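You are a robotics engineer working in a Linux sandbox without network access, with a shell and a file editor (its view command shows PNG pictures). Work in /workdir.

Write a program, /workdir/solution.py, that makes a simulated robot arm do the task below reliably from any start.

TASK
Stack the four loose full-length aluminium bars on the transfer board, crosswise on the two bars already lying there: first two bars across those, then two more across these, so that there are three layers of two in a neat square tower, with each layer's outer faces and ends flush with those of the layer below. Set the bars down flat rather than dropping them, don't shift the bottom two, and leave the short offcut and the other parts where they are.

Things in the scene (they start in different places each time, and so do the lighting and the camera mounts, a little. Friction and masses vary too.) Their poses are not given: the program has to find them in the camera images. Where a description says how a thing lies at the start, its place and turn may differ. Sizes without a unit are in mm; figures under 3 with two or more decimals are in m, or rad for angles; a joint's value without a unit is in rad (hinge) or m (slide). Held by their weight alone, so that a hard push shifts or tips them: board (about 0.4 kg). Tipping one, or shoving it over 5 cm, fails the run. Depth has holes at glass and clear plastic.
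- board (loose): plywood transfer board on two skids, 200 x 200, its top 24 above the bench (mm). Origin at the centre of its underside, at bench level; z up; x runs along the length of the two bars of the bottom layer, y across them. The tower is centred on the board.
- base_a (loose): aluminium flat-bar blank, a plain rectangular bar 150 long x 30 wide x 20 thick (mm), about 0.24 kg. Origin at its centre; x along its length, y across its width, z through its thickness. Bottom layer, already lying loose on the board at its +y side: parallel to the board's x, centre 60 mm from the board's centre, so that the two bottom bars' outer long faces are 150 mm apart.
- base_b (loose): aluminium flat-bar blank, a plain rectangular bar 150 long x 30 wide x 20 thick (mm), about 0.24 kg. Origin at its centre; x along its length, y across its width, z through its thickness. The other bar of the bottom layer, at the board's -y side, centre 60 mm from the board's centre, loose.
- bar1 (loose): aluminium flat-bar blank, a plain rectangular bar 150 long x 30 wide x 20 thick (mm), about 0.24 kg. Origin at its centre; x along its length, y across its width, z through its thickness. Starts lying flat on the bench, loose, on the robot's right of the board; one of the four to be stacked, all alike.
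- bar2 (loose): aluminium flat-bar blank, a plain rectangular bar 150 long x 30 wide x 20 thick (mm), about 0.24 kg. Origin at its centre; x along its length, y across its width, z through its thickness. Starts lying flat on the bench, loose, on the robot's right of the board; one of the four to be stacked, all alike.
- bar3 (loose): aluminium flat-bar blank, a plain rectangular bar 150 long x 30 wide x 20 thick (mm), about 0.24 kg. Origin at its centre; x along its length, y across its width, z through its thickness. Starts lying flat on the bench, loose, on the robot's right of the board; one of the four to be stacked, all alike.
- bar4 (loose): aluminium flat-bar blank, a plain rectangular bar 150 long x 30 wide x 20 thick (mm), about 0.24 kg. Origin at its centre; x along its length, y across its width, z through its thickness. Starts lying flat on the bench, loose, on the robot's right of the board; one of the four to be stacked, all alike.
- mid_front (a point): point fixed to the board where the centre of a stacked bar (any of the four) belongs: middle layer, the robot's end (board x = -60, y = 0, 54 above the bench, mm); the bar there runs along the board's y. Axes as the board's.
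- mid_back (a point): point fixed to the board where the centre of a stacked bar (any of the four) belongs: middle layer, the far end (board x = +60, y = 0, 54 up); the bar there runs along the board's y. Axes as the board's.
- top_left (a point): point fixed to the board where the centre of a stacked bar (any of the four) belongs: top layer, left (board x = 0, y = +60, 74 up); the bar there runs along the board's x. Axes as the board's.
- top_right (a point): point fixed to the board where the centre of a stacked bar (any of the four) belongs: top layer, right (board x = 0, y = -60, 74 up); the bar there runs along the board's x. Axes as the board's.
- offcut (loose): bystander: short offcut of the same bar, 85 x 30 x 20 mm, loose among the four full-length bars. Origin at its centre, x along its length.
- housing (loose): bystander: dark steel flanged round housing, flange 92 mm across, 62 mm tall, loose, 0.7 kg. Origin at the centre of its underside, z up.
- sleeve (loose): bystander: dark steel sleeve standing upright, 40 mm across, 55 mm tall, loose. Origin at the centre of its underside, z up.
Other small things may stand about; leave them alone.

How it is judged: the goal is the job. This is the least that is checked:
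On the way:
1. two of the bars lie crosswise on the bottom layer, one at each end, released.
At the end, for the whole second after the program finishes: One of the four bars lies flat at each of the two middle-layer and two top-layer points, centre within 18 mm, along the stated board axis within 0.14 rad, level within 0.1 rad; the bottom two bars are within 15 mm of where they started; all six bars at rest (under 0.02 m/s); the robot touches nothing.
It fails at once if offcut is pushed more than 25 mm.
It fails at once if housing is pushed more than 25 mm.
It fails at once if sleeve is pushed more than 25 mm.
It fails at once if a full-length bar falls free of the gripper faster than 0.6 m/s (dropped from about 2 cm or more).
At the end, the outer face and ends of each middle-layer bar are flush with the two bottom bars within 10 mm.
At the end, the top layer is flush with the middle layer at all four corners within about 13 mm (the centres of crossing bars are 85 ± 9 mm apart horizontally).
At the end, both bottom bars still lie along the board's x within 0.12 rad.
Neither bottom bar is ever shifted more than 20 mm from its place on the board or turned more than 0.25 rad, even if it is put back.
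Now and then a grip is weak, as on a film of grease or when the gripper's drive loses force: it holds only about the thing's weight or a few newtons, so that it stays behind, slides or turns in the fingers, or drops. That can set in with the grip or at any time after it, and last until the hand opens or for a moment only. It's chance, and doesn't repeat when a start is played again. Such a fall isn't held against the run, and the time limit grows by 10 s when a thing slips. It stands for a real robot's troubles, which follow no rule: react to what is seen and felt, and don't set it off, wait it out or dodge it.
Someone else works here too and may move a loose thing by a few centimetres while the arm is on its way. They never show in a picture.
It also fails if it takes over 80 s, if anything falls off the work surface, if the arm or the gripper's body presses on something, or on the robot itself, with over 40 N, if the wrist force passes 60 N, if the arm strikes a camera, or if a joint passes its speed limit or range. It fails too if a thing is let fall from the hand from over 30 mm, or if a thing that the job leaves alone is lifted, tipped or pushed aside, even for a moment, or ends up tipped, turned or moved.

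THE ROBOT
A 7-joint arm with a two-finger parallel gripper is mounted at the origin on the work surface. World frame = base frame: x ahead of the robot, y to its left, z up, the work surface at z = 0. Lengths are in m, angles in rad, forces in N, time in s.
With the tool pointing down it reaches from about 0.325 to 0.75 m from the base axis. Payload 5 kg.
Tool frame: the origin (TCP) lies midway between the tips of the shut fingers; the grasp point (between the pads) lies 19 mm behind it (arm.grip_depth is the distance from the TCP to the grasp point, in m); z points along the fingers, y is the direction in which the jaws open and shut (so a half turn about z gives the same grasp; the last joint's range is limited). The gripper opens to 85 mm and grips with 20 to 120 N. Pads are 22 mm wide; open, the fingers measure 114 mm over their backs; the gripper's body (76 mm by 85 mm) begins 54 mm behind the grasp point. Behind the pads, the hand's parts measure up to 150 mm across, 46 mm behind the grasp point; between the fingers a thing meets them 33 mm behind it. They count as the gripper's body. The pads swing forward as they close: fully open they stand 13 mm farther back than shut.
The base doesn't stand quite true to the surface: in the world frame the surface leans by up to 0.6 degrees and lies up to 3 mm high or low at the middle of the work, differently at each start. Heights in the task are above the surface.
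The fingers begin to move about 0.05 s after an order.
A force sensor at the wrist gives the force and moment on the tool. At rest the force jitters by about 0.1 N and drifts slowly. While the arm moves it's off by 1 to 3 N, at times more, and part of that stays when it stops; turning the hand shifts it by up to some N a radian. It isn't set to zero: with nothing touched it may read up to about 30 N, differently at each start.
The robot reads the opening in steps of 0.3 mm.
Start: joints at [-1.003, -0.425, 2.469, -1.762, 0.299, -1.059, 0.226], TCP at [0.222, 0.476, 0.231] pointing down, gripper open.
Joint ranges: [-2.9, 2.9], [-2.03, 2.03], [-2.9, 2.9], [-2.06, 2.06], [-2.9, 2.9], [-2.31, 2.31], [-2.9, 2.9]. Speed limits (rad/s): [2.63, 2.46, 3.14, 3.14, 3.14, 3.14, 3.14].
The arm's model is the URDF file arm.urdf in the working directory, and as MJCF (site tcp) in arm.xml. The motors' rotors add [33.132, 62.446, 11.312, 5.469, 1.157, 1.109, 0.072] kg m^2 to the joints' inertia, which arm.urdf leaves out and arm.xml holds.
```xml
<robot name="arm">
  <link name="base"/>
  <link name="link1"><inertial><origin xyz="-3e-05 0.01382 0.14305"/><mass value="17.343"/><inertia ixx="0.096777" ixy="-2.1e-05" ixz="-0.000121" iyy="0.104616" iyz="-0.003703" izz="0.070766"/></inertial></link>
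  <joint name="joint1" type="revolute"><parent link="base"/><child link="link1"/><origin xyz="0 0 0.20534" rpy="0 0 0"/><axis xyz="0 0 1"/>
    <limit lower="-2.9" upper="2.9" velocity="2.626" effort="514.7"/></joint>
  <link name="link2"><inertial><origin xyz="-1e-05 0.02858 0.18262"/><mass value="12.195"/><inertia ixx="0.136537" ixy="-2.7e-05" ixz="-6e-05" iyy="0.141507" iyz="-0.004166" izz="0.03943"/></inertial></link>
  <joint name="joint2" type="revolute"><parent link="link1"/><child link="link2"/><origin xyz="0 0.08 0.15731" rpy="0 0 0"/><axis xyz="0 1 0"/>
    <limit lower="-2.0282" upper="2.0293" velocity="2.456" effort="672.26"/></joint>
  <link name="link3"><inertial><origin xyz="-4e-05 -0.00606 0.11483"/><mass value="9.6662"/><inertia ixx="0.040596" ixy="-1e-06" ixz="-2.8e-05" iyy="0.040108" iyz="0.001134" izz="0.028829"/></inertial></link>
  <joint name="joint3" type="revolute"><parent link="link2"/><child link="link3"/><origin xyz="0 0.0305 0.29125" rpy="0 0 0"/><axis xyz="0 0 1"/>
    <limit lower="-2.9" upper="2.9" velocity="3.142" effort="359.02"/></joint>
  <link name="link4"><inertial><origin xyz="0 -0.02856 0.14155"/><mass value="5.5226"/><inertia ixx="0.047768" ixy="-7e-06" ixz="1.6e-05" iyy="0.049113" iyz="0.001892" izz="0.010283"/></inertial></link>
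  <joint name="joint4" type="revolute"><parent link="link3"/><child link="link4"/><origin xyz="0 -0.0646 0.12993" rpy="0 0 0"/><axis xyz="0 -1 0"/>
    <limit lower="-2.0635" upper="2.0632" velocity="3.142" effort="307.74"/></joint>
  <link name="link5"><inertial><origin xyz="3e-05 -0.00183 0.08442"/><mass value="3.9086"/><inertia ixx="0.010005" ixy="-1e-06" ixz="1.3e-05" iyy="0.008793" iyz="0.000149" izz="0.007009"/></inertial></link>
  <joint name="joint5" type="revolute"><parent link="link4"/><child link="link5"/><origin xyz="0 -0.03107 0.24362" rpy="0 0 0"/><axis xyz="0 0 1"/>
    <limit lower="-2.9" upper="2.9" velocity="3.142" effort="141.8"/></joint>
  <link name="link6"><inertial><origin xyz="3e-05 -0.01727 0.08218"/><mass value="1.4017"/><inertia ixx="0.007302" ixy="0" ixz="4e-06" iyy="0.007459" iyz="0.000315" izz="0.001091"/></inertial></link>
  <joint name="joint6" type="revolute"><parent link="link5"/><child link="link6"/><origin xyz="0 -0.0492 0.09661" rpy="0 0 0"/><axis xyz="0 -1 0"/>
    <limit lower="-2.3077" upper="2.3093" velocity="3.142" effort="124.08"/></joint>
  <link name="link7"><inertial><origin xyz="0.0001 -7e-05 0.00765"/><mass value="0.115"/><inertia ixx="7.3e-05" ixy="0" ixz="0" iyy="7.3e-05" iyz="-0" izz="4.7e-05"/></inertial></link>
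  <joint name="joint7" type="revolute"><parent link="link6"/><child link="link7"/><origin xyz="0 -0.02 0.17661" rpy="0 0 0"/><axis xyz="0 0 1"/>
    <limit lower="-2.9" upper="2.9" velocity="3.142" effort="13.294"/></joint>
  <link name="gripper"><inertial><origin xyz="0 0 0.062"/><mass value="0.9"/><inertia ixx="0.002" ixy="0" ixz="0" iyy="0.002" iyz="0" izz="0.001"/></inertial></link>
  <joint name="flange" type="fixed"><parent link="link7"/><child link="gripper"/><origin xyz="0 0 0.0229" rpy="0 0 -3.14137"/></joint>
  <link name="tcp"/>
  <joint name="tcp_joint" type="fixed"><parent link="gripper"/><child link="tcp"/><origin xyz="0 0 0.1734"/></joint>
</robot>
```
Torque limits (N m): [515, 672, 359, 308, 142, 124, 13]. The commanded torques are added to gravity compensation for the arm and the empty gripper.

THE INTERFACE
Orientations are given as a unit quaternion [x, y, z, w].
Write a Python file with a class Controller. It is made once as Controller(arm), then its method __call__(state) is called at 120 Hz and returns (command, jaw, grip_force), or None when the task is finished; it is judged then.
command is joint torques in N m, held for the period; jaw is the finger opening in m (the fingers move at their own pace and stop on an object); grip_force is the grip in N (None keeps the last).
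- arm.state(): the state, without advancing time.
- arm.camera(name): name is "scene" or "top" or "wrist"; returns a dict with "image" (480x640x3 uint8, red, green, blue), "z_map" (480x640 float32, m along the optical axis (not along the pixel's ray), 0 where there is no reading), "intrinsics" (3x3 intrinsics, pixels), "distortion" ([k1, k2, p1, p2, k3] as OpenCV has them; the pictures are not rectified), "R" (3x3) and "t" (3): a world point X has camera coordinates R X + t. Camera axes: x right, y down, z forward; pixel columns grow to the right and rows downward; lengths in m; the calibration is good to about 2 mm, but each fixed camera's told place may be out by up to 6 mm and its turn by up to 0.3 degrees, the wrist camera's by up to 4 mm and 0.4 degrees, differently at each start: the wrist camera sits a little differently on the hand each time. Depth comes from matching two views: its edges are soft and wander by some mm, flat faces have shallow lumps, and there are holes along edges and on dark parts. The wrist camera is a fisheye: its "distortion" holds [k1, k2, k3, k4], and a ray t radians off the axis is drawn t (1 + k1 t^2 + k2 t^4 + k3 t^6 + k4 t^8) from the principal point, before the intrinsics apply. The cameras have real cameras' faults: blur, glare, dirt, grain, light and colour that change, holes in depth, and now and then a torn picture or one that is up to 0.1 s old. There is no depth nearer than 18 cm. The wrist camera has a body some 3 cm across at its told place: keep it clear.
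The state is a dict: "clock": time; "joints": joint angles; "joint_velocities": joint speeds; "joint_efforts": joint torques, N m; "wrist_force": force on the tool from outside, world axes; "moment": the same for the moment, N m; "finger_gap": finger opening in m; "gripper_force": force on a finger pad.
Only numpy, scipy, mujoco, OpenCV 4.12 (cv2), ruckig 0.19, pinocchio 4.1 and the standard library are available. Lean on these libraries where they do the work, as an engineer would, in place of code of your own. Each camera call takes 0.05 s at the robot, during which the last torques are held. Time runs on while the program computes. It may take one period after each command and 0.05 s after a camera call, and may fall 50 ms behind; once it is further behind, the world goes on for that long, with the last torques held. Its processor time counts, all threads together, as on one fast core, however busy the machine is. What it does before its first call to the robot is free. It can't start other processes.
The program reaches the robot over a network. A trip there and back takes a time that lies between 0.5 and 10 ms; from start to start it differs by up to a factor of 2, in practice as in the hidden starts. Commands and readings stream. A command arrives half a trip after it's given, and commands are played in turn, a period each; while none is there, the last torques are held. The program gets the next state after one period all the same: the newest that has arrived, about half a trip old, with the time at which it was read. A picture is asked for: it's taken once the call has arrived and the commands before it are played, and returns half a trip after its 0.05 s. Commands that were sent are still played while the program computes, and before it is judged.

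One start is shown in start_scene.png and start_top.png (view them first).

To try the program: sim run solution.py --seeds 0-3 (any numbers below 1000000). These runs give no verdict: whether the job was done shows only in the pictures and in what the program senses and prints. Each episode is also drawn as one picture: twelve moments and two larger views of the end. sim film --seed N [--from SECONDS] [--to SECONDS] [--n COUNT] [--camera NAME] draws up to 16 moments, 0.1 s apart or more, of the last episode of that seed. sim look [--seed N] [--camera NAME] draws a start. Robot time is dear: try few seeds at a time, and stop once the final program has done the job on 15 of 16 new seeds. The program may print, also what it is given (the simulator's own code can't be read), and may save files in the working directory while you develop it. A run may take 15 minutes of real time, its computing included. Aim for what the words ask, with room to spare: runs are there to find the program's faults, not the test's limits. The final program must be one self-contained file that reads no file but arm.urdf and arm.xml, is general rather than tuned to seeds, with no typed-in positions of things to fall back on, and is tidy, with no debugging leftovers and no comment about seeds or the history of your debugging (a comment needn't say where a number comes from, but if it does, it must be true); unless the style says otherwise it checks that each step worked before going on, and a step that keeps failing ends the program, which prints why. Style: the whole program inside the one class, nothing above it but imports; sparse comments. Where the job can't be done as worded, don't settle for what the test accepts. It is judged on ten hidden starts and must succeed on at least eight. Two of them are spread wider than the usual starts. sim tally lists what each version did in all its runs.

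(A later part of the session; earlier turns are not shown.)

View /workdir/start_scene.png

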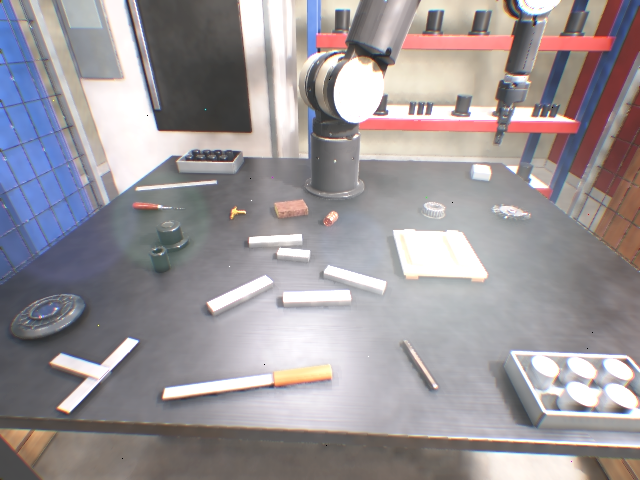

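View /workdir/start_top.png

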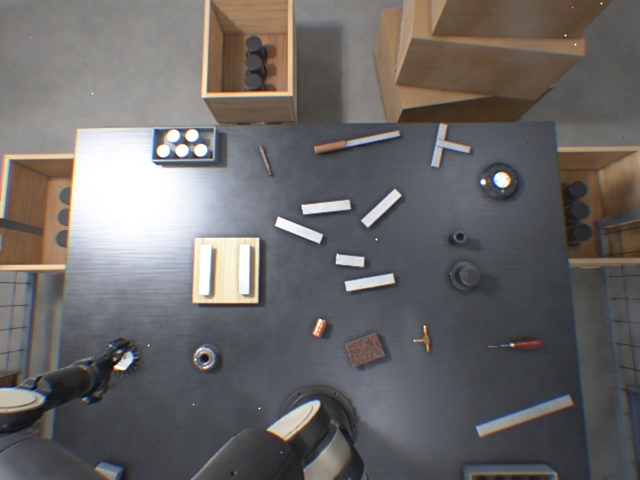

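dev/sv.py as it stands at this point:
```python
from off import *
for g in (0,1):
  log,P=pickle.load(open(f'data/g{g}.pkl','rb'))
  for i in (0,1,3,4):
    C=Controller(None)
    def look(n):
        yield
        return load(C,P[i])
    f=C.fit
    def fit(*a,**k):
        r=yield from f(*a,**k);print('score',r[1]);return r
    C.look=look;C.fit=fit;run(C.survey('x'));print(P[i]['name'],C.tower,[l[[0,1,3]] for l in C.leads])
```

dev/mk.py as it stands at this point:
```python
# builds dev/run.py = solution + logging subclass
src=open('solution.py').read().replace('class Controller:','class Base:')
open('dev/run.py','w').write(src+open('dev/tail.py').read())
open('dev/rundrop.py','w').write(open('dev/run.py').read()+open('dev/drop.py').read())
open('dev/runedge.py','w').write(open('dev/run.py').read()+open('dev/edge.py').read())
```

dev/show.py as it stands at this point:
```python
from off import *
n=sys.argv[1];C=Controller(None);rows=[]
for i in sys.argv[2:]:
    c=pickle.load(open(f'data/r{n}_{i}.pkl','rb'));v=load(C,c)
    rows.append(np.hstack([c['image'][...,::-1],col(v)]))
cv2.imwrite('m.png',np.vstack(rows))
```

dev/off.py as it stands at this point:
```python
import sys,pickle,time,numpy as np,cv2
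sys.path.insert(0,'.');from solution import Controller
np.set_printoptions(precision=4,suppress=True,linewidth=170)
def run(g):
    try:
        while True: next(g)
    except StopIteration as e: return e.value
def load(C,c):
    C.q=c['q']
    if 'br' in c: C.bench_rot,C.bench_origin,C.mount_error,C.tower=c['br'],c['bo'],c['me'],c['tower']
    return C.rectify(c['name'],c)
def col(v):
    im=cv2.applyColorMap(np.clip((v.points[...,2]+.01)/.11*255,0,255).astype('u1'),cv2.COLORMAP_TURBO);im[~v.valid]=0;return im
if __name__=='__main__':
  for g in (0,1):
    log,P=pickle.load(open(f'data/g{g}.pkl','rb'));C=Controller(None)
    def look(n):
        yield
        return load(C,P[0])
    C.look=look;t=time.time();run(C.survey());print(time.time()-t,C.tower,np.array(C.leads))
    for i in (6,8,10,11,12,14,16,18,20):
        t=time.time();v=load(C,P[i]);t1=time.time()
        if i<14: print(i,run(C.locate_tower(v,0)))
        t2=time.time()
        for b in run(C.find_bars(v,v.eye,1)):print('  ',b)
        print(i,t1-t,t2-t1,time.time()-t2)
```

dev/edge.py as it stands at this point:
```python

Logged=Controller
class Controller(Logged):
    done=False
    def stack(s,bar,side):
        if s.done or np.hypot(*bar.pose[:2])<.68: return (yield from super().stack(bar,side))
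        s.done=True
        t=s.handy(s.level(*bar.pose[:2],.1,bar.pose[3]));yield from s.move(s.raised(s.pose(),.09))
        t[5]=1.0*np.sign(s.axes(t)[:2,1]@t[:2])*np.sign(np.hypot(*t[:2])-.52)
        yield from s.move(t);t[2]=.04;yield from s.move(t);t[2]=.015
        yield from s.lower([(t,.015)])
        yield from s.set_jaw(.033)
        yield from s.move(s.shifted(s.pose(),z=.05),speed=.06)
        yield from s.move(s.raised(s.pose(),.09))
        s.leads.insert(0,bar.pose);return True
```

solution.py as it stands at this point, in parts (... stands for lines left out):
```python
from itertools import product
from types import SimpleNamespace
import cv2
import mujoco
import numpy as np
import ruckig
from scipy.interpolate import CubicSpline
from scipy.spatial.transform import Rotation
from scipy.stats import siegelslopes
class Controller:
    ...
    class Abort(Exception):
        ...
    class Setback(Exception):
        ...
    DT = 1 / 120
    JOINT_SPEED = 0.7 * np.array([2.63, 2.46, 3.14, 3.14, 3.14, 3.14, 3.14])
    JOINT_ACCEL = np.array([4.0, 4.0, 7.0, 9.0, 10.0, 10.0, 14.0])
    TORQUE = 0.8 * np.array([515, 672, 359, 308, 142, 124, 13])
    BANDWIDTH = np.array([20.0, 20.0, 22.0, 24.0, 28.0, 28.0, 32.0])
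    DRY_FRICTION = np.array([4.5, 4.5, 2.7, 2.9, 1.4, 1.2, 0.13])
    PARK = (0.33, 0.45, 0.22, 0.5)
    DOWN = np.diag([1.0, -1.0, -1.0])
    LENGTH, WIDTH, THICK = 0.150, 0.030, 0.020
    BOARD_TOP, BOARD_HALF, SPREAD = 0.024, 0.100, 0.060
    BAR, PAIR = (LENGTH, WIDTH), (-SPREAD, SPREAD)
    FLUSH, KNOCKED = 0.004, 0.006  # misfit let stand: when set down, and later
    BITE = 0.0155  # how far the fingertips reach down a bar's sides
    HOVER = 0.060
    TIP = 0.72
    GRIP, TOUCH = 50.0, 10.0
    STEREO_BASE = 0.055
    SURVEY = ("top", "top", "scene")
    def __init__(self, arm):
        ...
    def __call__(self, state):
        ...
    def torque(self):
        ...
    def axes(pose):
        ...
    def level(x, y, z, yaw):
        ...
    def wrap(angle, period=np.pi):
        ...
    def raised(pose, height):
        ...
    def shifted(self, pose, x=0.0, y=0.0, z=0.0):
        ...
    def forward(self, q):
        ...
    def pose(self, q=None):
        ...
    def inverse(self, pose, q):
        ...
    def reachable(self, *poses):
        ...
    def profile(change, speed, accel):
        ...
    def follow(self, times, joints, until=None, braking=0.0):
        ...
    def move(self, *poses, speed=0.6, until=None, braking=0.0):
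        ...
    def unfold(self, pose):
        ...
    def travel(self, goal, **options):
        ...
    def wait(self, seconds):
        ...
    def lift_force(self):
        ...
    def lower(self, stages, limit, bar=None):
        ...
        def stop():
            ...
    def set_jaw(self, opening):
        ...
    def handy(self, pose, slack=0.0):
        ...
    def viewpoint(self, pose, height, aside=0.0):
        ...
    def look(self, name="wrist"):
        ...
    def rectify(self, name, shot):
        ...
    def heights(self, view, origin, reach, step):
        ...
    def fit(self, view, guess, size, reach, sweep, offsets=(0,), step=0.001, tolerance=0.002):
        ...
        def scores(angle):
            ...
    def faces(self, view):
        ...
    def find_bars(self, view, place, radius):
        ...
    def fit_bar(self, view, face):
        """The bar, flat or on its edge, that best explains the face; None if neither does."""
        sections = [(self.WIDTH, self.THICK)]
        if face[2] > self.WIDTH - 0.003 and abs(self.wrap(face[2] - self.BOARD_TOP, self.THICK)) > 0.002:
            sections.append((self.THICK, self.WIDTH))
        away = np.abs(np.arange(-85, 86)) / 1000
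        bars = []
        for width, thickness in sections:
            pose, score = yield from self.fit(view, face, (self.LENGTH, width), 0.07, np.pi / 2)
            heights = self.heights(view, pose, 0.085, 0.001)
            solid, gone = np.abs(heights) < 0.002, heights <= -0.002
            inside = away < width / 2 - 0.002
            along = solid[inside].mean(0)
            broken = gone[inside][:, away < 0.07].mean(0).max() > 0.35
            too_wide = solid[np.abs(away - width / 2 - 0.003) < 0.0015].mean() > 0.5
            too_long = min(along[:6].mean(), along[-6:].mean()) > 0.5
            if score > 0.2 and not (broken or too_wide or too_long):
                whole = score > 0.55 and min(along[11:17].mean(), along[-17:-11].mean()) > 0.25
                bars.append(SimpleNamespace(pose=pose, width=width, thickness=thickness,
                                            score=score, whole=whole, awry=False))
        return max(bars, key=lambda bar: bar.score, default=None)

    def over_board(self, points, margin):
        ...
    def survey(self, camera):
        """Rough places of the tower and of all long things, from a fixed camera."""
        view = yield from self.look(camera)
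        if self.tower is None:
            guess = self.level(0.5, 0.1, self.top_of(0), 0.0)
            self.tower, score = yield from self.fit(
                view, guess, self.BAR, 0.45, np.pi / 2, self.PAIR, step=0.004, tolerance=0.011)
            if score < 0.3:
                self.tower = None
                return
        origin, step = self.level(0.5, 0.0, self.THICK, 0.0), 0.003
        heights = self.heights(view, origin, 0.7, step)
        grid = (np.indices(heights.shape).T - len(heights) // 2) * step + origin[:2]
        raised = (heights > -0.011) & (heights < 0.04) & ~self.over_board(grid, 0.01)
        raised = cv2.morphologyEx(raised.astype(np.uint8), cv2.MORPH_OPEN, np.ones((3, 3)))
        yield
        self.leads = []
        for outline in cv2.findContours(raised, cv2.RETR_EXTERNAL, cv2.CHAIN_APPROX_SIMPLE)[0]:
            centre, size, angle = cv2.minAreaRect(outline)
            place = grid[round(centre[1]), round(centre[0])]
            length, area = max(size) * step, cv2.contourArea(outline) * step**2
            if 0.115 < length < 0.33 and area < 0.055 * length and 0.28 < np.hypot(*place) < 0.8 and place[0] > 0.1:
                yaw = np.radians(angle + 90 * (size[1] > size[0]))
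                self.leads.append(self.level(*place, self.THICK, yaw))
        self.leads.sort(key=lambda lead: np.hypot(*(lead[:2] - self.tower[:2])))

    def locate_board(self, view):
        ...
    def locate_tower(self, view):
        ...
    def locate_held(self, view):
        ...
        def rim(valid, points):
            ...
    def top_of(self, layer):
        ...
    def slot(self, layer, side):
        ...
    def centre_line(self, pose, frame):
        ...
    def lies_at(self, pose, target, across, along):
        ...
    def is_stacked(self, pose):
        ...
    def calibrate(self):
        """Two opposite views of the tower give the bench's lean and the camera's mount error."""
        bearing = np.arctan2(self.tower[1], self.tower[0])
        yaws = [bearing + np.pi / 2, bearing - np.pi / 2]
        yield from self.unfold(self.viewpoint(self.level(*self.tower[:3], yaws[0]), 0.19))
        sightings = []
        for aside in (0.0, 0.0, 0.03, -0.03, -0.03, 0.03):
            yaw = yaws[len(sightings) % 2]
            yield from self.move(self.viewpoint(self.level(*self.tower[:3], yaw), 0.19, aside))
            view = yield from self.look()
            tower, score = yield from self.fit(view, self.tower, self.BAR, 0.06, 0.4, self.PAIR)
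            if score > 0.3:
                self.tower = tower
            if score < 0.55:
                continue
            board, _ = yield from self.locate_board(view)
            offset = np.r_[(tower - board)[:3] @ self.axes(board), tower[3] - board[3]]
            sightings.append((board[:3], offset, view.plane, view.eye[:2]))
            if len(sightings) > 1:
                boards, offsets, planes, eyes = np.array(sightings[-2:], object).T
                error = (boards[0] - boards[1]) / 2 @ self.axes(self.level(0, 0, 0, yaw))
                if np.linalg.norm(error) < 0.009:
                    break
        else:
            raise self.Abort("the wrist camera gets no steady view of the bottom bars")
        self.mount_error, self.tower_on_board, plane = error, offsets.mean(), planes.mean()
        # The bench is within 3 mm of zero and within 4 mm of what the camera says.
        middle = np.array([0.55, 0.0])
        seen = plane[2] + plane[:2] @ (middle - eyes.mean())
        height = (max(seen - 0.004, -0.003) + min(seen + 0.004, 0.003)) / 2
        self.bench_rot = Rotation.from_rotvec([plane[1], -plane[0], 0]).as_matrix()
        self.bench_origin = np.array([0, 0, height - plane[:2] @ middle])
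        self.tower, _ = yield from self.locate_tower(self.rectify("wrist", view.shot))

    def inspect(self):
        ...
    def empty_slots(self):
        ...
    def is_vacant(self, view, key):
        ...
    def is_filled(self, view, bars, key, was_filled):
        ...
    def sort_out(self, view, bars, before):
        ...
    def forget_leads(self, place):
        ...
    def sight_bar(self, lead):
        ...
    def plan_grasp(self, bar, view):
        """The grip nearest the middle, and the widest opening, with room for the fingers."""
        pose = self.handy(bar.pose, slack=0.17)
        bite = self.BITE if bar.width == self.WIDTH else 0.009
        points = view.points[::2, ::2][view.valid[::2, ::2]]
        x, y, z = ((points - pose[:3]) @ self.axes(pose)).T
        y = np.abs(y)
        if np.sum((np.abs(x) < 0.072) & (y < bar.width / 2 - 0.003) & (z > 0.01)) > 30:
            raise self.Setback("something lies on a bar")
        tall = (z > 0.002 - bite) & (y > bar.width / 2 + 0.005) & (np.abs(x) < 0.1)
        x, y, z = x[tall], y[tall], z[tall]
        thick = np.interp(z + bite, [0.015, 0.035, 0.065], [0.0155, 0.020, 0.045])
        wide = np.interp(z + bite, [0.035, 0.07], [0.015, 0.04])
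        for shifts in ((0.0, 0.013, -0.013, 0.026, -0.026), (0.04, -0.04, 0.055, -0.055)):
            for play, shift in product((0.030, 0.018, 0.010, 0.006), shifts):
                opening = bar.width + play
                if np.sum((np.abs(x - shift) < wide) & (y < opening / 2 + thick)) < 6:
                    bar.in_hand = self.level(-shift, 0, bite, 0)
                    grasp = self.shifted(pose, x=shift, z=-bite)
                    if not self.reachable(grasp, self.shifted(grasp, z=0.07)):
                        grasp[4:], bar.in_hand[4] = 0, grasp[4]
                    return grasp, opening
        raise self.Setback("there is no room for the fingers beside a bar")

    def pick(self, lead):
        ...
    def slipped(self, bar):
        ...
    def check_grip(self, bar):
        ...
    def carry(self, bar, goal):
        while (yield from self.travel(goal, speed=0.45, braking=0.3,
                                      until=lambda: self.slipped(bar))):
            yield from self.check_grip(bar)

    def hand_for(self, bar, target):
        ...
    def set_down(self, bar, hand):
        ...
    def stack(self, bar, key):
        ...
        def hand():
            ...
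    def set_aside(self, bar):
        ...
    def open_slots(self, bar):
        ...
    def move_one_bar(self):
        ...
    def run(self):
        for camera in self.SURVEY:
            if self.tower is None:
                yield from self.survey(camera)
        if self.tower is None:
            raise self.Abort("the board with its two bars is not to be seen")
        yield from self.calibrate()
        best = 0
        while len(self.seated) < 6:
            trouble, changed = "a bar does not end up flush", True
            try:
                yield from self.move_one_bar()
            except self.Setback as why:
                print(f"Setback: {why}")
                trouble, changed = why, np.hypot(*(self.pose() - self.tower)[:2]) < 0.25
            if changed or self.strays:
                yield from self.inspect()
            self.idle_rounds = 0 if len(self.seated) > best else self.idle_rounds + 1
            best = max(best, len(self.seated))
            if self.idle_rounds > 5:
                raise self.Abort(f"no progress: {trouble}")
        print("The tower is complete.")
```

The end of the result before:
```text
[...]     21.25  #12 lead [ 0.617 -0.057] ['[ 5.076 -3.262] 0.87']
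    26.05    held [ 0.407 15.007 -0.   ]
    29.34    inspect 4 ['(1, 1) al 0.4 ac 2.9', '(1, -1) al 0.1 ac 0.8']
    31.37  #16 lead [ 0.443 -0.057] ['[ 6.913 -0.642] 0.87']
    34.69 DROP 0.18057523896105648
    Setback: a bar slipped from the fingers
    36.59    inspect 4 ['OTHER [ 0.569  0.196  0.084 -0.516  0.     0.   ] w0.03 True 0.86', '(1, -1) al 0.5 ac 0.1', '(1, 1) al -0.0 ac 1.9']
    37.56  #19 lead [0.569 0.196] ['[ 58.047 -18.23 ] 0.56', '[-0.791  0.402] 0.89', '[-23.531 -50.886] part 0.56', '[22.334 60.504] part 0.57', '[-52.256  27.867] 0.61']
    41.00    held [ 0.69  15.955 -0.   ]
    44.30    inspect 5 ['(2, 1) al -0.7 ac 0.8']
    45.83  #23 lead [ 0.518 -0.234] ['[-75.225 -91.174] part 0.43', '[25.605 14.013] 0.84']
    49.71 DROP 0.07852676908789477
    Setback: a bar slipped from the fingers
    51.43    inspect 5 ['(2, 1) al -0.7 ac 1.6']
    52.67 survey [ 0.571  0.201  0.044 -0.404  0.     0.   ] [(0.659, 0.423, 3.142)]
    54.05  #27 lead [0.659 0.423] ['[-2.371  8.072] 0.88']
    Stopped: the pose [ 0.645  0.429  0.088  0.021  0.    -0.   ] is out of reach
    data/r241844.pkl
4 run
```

```bash
cd /workdir; python - <<'E'
s=open('solution.py').read()
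def rep(a,b,new):
    global s
    i=s.index(a);j=s.index(b,i);s=s[:i]+new+s[j:]
def sub(a,b):
    global s
    assert a in s,a
    s=s.replace(a,b)
rep("                if np.sum((np.abs(x - shift) < wide)","    def pick(",'''                if np.sum((np.abs(x - shift) < wide) & (y < opening / 2 + thick)) > 5:
                    continue
                square = self.shifted(pose, x=shift, z=-bite)
                for grasp in (square, self.level(*square[:4])):
                    if self.reachable(grasp, self.shifted(grasp, z=0.07), self.raised(grasp, 0.09)):
                        bar.in_hand = np.array([-shift, 0, bite, 0, square[4] - grasp[4], 0])
                        return grasp, opening
        raise self.Setback("a bar is out of reach, or has no room for the fingers beside it")

''')
sub("speed=0.45, braking=0.3","speed=0.35, braking=0.25")
sub("        best = 0\n","")
sub('''            trouble, changed = "a bar''','''            count = len(self.seated)
            trouble, changed = "a bar''')
sub("len(self.seated) > best else","len(self.seated) > count else");sub("            best = max(best, len(self.seated))\n","")
sub('''            if 0.115 < length < 0.33 and area < 0.055 * length and 0.28 < np.hypot(*place) < 0.8 and place[0] > 0.1:
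''','''            in_reach = 0.28 < np.hypot(*place) < 0.8 and place[0] > 0.1
            if in_reach and 0.115 < length < 0.33 and area < 0.055 * length:
''')
sub('''        if face[2] > self.WIDTH - 0.003 and abs(self.wrap(face[2] - self.BOARD_TOP, self.THICK)) > 0.002:
''','''        in_a_layer = abs(self.wrap(face[2] - self.BOARD_TOP, self.THICK)) < 0.002
        if face[2] > self.WIDTH - 0.003 and not in_a_layer:
''')
sub('''            guess = self.level(0.5, 0.1, self.top_of(0), 0.0)
''','''            guess = self.level(*self.WORK_MIDDLE, self.top_of(0), 0.0)
''');sub("self.BAR, 0.45, np.pi / 2","self.BAR, 0.55, np.pi / 2")
sub("self.level(0.5, 0.0, self.THICK, 0.0)","self.level(*self.WORK_MIDDLE, self.THICK, 0.0)")
sub("        middle = np.array([0.55, 0.0])\n","        middle = self.WORK_MIDDLE\n")
sub("    PARK =","    WORK_MIDDLE = np.array([0.55, 0.0])\n    PARK =")
sub('''                boards, offsets, planes, eyes = np.array(sightings[-2:], object).T
''','''                boards, offsets, planes, eyes = map(np.array, zip(*sightings[-2:]))
''');sub("offsets.mean(), planes.mean()","offsets.mean(0), planes.mean(0)");sub("eyes.mean()","eyes.mean(0)")
open('solution.py','w').write(s)
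open('dev/tilt.py','w').write('''
Logged=Controller
class Controller(Logged):
    n=0
    def plan_grasp(s,bar,view):
        g,o=super().plan_grasp(bar,view)
        p,dx=([(.2,0),(-.2,.012),(.45,-.01),(.25,0)]+[(0,0)]*9)[s.n];s.n+=1
        g=s.shifted(g,x=dx,z=.011*abs(p));g[4]=p
        if not s.reachable(g,s.shifted(g,z=.07),s.raised(g,.09)): g[4]=-p
        s.say('TILT',g[4],dx);return g,o
    def locate_held(s,v):
        r=super().locate_held(v)
        return s.level(0,0,s.BITE,0) if s.n==4 else r
''')
open('dev/mk.py','a').write("open('dev/runtilt.py','w').write(open('dev/run.py').read()+open('dev/tilt.py').read())\n")
E
python dev/sv.py | cut -c1-70; python dev/mk.py; rm data/r*; sim run dev/runtilt.py --seeds 14 | grep -v -e ' tower d'
```

```text
score 0.62294734
top [0.4833 0.3136 0.044  0.4682 0.     0.    ] [array([0.655, 0.027, 
score 0.6011529
top [0.4812 0.3127 0.044  0.4697 0.     0.    ] [array([0.655 , 0.027 
score 0.89998424
scene [0.4854 0.3023 0.044  0.4248 0.     0.    ] [array([0.655 , 0.02
score 0.9531282
scene [0.4873 0.3029 0.044  0.424  0.     0.    ] [array([0.655 , 0.02
score 0.65571356
top [ 0.5353  0.3455  0.044  -0.1055  0.      0.    ] [array([0.445 , 
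score 0.7107576
top [ 0.5363  0.3463  0.044  -0.1226  0.      0.    ] [array([0.445 , 
score 0.9473427
scene [ 0.5451  0.3387  0.044  -0.1527  0.      0.    ] [array([0.451 
score 0.94899225
scene [ 0.5426  0.3391  0.044  -0.154   0.      0.    ] [array([0.451 
seed 14: ran (49.28 s)
  peaks (forces smoothed over 0.04 s; joint_speed as a share of its limit): {'wrist_N': 33.76, 'joint_speed': 0.7}
  printed:
    0.26 survey [0.473 0.333 0.044 0.364 0.    0.   ] [(0.457, -0.051, 1.877), (0.577, -0.099, 1.107), (0.382, -0.165, 1.816), (0.571, -0.381, 1.107)]
    4.42 calib [ 2.435 -0.372  0.   ] [ 0.     0.    -0.002] [ 0.005 -0.004  1.   ] [ 0.     0.133 20.    -4.107]
    5.95  #4 lead [ 0.457 -0.051] ['[ -67.649 -124.712] part 0.51', '[  6.675 -10.892] 0.89']
    5.95 TILT 0.2 0
    10.96    held [  -2.413   12.034 -228.475]
    13.06    touch True -1.0
    14.99    inspect 3 ['(1, -1) al -0.5 ac 1.5']
    16.54  #8 lead [ 0.577 -0.099] ['[  7.069 -10.003] 0.91']
    16.54 TILT -0.2 0.012
    21.15    held [ -9.27   13.504 208.788]
    23.38    touch True -2.1
    25.12    inspect 4 ['(1, 1) al -0.1 ac 0.5', '(1, -1) al -1.1 ac 1.6']
    26.82  #12 lead [ 0.382 -0.165] ['[ 7.186 -9.923] 0.89']
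    26.82 TILT 0.45 -0.01
    32.87    held [   5.95    14.56  -500.415]
    34.45    touch True 6.3
    35.15    touch True 0.5
    37.18    inspect 5 ['(2, -1) al 2.7 ac 1.8']
    39.10  #16 lead [ 0.571 -0.381] ['[  9.367 -11.618] 0.89']
    39.10 TILT 0.25 0
    44.54    held [  -3.129   12.661 -259.518]
    45.65    touch True 4.6
    46.19    touch True 0.7
    47.98    inspect 6 ['(2, -1) al 2.4 ac 2.6', '(2, 1) al 2.7 ac 1.1']
    The tower is complete.
    data/r243496.pkl
seed 14 drawn, picture: /workdir/pics/film_27_14.png
1 run
```

```bash
cd /workdir; rm -f data/r*; sim run solution.py --seeds 100-107
```

```text
seed 100: ran (45.95 s)
  peaks (forces smoothed over 0.04 s; joint_speed as a share of its limit): {'wrist_N': 13.34, 'joint_speed': 0.7}
  printed:
    The tower is complete.
seed 101: ran (42.26 s)
  peaks (forces smoothed over 0.04 s; joint_speed as a share of its limit): {'wrist_N': 19.28, 'joint_speed': 0.7}
  printed:
    The tower is complete.
seed 102: ran (47.79 s)
  peaks (forces smoothed over 0.04 s; joint_speed as a share of its limit): {'wrist_N': 16.15, 'joint_speed': 0.7}; upsets: ['bar1 was moved 26 mm at 5.1 s']
  printed:
    The tower is complete.
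seed 103: ran (42.98 s)
  peaks (forces smoothed over 0.04 s; joint_speed as a share of its limit): {'wrist_N': 20.09, 'joint_speed': 0.7}; upsets: ['bar1 was moved 18 mm at 5.0 s']
  printed:
    The tower is complete.
seed 104: ran (45.36 s, 0.05 s of it while the program computed)
  peaks (forces smoothed over 0.04 s; joint_speed as a share of its limit): {'wrist_N': 14.07, 'joint_speed': 0.7}
  printed:
    The tower is complete.
seed 105: ran (49.26 s, 0.05 s of it while the program computed)
  peaks (forces smoothed over 0.04 s; joint_speed as a share of its limit): {'wrist_N': 14.55, 'joint_speed': 0.7}; upsets: ['bar1 was moved 29 mm at 15.6 s']
  printed:
    The tower is complete.
seed 106: ran (42.85 s)
  peaks (forces smoothed over 0.04 s; joint_speed as a share of its limit): {'wrist_N': 16.93, 'joint_speed': 0.7}
  printed:
    The tower is complete.
seed 107: stopped at 80.00 s: out of time (80.0 s)
  peaks (forces smoothed over 0.04 s; joint_speed as a share of its limit): {'wrist_N': 17.26, 'joint_speed': 0.7}
  printed:
    Setback: a bar could not be gripped
    Setback: a bar could not be gripped
    Setback: a bar could not be gripped
    Setback: a bar could not be gripped
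    Setback: a bar could not be gripped
seed 100 drawn, picture: /workdir/pics/film_35_100.png
seed 101 drawn, picture: /workdir/pics/film_35_101.png
seed 102 drawn, picture: /workdir/pics/film_35_102.png
seed 103 drawn, picture: /workdir/pics/film_35_103.png
seed 104 drawn, picture: /workdir/pics/film_35_104.png
seed 105 drawn, picture: /workdir/pics/film_35_105.png
seed 106 drawn, picture: /workdir/pics/film_35_106.png
seed 107 drawn, picture: /workdir/pics/film_35_107.png
8 run
```

```bash
cd /workdir; sim run dev/run.py --seeds 107 | head -40
```

View /workdir/pics/film_35_107.png

```text
seed 107: stopped at 80.00 s: out of time (80.0 s)
  peaks (forces smoothed over 0.04 s; joint_speed as a share of its limit): {'wrist_N': 17.26, 'joint_speed': 0.7}
  printed:
    0.26 survey [0.61  0.177 0.044 0.234 0.    0.   ] [(0.658, -0.051, 1.853), (0.52, -0.075, 1.92), (0.412, -0.276, 1.685), (0.517, -0.339, 1.571)]
    4.33  #3 tower d [-1.568 -1.789 -1.185] 0.62
    4.33 calib [ 0.939 -0.294  0.   ] [0.    0.    0.002] [-0.003 -0.003  1.   ] [-0.5    0.17  20.    -8.363]
    5.55  #4 lead [ 0.658 -0.051] ['[-3.301 -2.249] 0.71']
    7.33  #6 lead [ 0.655 -0.053] ['[ 0.041 -0.592] 0.70']
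    9.12  #8 lead [ 0.655 -0.054] ['[-0.15   0.151] 0.74']
    Setback: a bar could not be gripped
    11.52    inspect 2 []
    12.72  #11 lead [ 0.52  -0.075] ['[-1.095 -5.486] 0.87']
    16.82    held [-0.515 13.694 -0.   ]
    18.42    touch True -0.2
    20.05    inspect 3 ['(1, -1) al 0.2 ac 2.5']
    21.67  #15 lead [ 0.412 -0.276] ['[ 95.4  -66.42] part 0.69', '[-8.213 -2.396] 0.87']
    26.38    held [-0.342 13.283 -0.   ]
    27.98    touch True -0.3
    29.66    inspect 4 ['(1, 1) al 0.3 ac 0.6', '(1, -1) al 0.3 ac 2.1']
    31.28  #19 lead [ 0.517 -0.339] ['[-8.792 -2.759] 0.89']
    36.27  #21 tower d [-1.438  0.58  -3.41 ] 0.33
    36.27    held [ 0.382 14.785 -0.   ]
    37.88    touch True -0.2
    39.66    inspect 5 ['(2, -1) al -1.0 ac 1.9', 'OTHER [ 0.654 -0.054  0.02  -1.335  0.     0.   ] w0.03 True 0.74']
    41.20  #23 lead [ 0.654 -0.054] ['[ 0.426 -0.679] 0.73']
    42.99  #25 lead [ 0.655 -0.054] ['[-0.002  0.497] 0.71']
    44.77  #27 lead [ 0.655 -0.054] ['[ 0.115 -0.247] 0.72']
    Setback: a bar could not be gripped
    47.02  #29 tower d [-0.11   1.692 -9.24 ] 0.34
    47.33    inspect 5 ['(2, -1) al 0.5 ac 2.9']
    48.86 survey [0.607 0.177 0.044 0.232 0.    0.   ] [(0.655, -0.051, 1.835)]
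    50.74  #31 lead [ 0.655 -0.051] ['[-0.629 -3.148] 0.78']
    52.53  #33 lead [ 0.654 -0.054] ['[0.536 0.337] 0.70']
    54.32  #35 lead [ 0.655 -0.054] ['[-0.252 -0.077] 0.73']
    Setback: a bar could not be gripped
    56.88    inspect 5 ['(2, -1) al -0.5 ac 2.9']
    58.41 survey [0.607 0.176 0.044 0.232 0.    0.   ] [(0.655, -0.054, 1.785)]
    60.32  #39 lead [ 0.655 -0.054] ['[-0.482  0.314] 0.73']
    62.10  #41 lead [ 0.655 -0.054] ['[ 0.106 -0.157] 0.73']
    63.89  #43 lead [ 0.655 -0.054] ['[-0.086 -0.084] 0.74']
```

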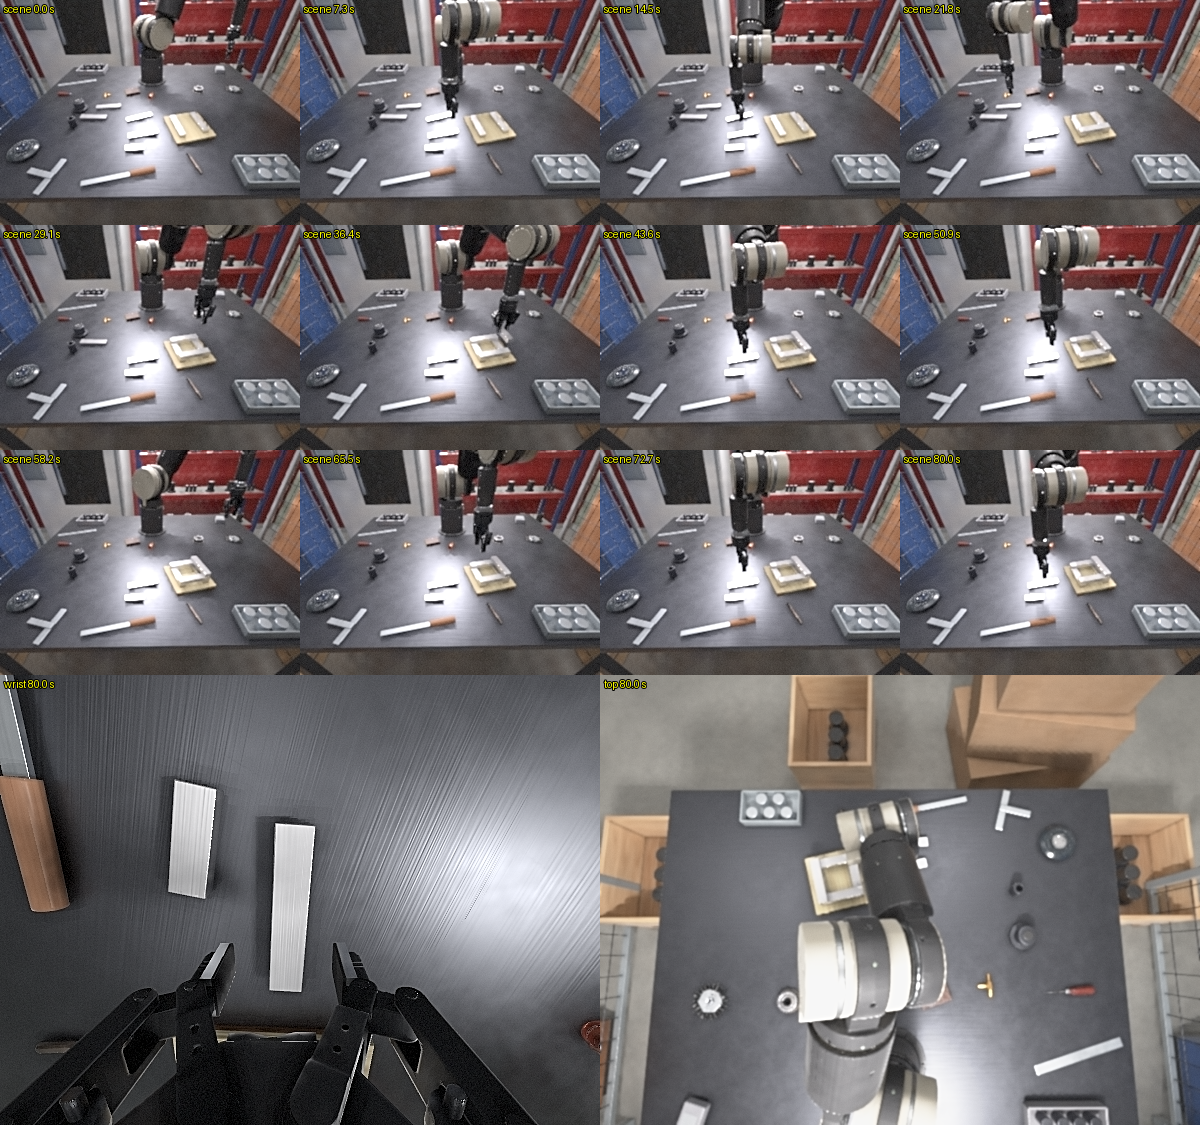

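```bash
cd /workdir; n=$(ls data | grep -E '^r[0-9]+\.pkl' | head -1 | tr -dc 0-9); echo $n; python dev/show.py $n 4 5 7 24; cat > dev/ag.py <<E
from off import *
C=Controller(None)
for i in (4,6,8,23,25):
    v=load(C,pickle.load(open(f'data/r${n}_{i}.pkl','rb')));b=run(C.find_bars(v,np.array([.655,-.054]),.1))[0]
    v=load(C,pickle.load(open(f'data/r${n}_{i+1}.pkl','rb')));a,s=run(C.fit(v,b.pose,C.BAR,.03,.1));print(b.pose,s,C.centre_line(a,b.pose)[[0,-1]]*1e3)
E
python dev/ag.py
```

View /workdir/m.png

```text
246597
[ 0.6553 -0.0532  0.0197 -1.2619  0.      0.    ] 0.8103418 [[-74.4742   3.8292   0.    ]
 [ 74.9301  -9.5251   0.    ]]
[ 0.6552 -0.0538  0.0197 -1.2616  0.      0.    ] 0.8251962 [[-75.4502   2.3642   0.    ]
 [ 74.0971  -9.28     0.    ]]
[ 0.6549 -0.0538  0.0198 -1.2778  0.      0.    ] 0.79925674 [[-75.6894   3.1231   0.    ]
 [ 73.8973  -8.0036   0.    ]]
[ 0.655  -0.054   0.0197 -1.2769  0.      0.    ] 0.81525713 [[-75.6026   1.4973   0.    ]
 [ 74.0931  -8.0514   0.    ]]
[ 0.6552 -0.0538  0.0197 -1.2682  0.      0.    ] 0.8184336 [[-75.5656   1.529    0.    ]
 [ 74.1023  -8.447    0.    ]]
```

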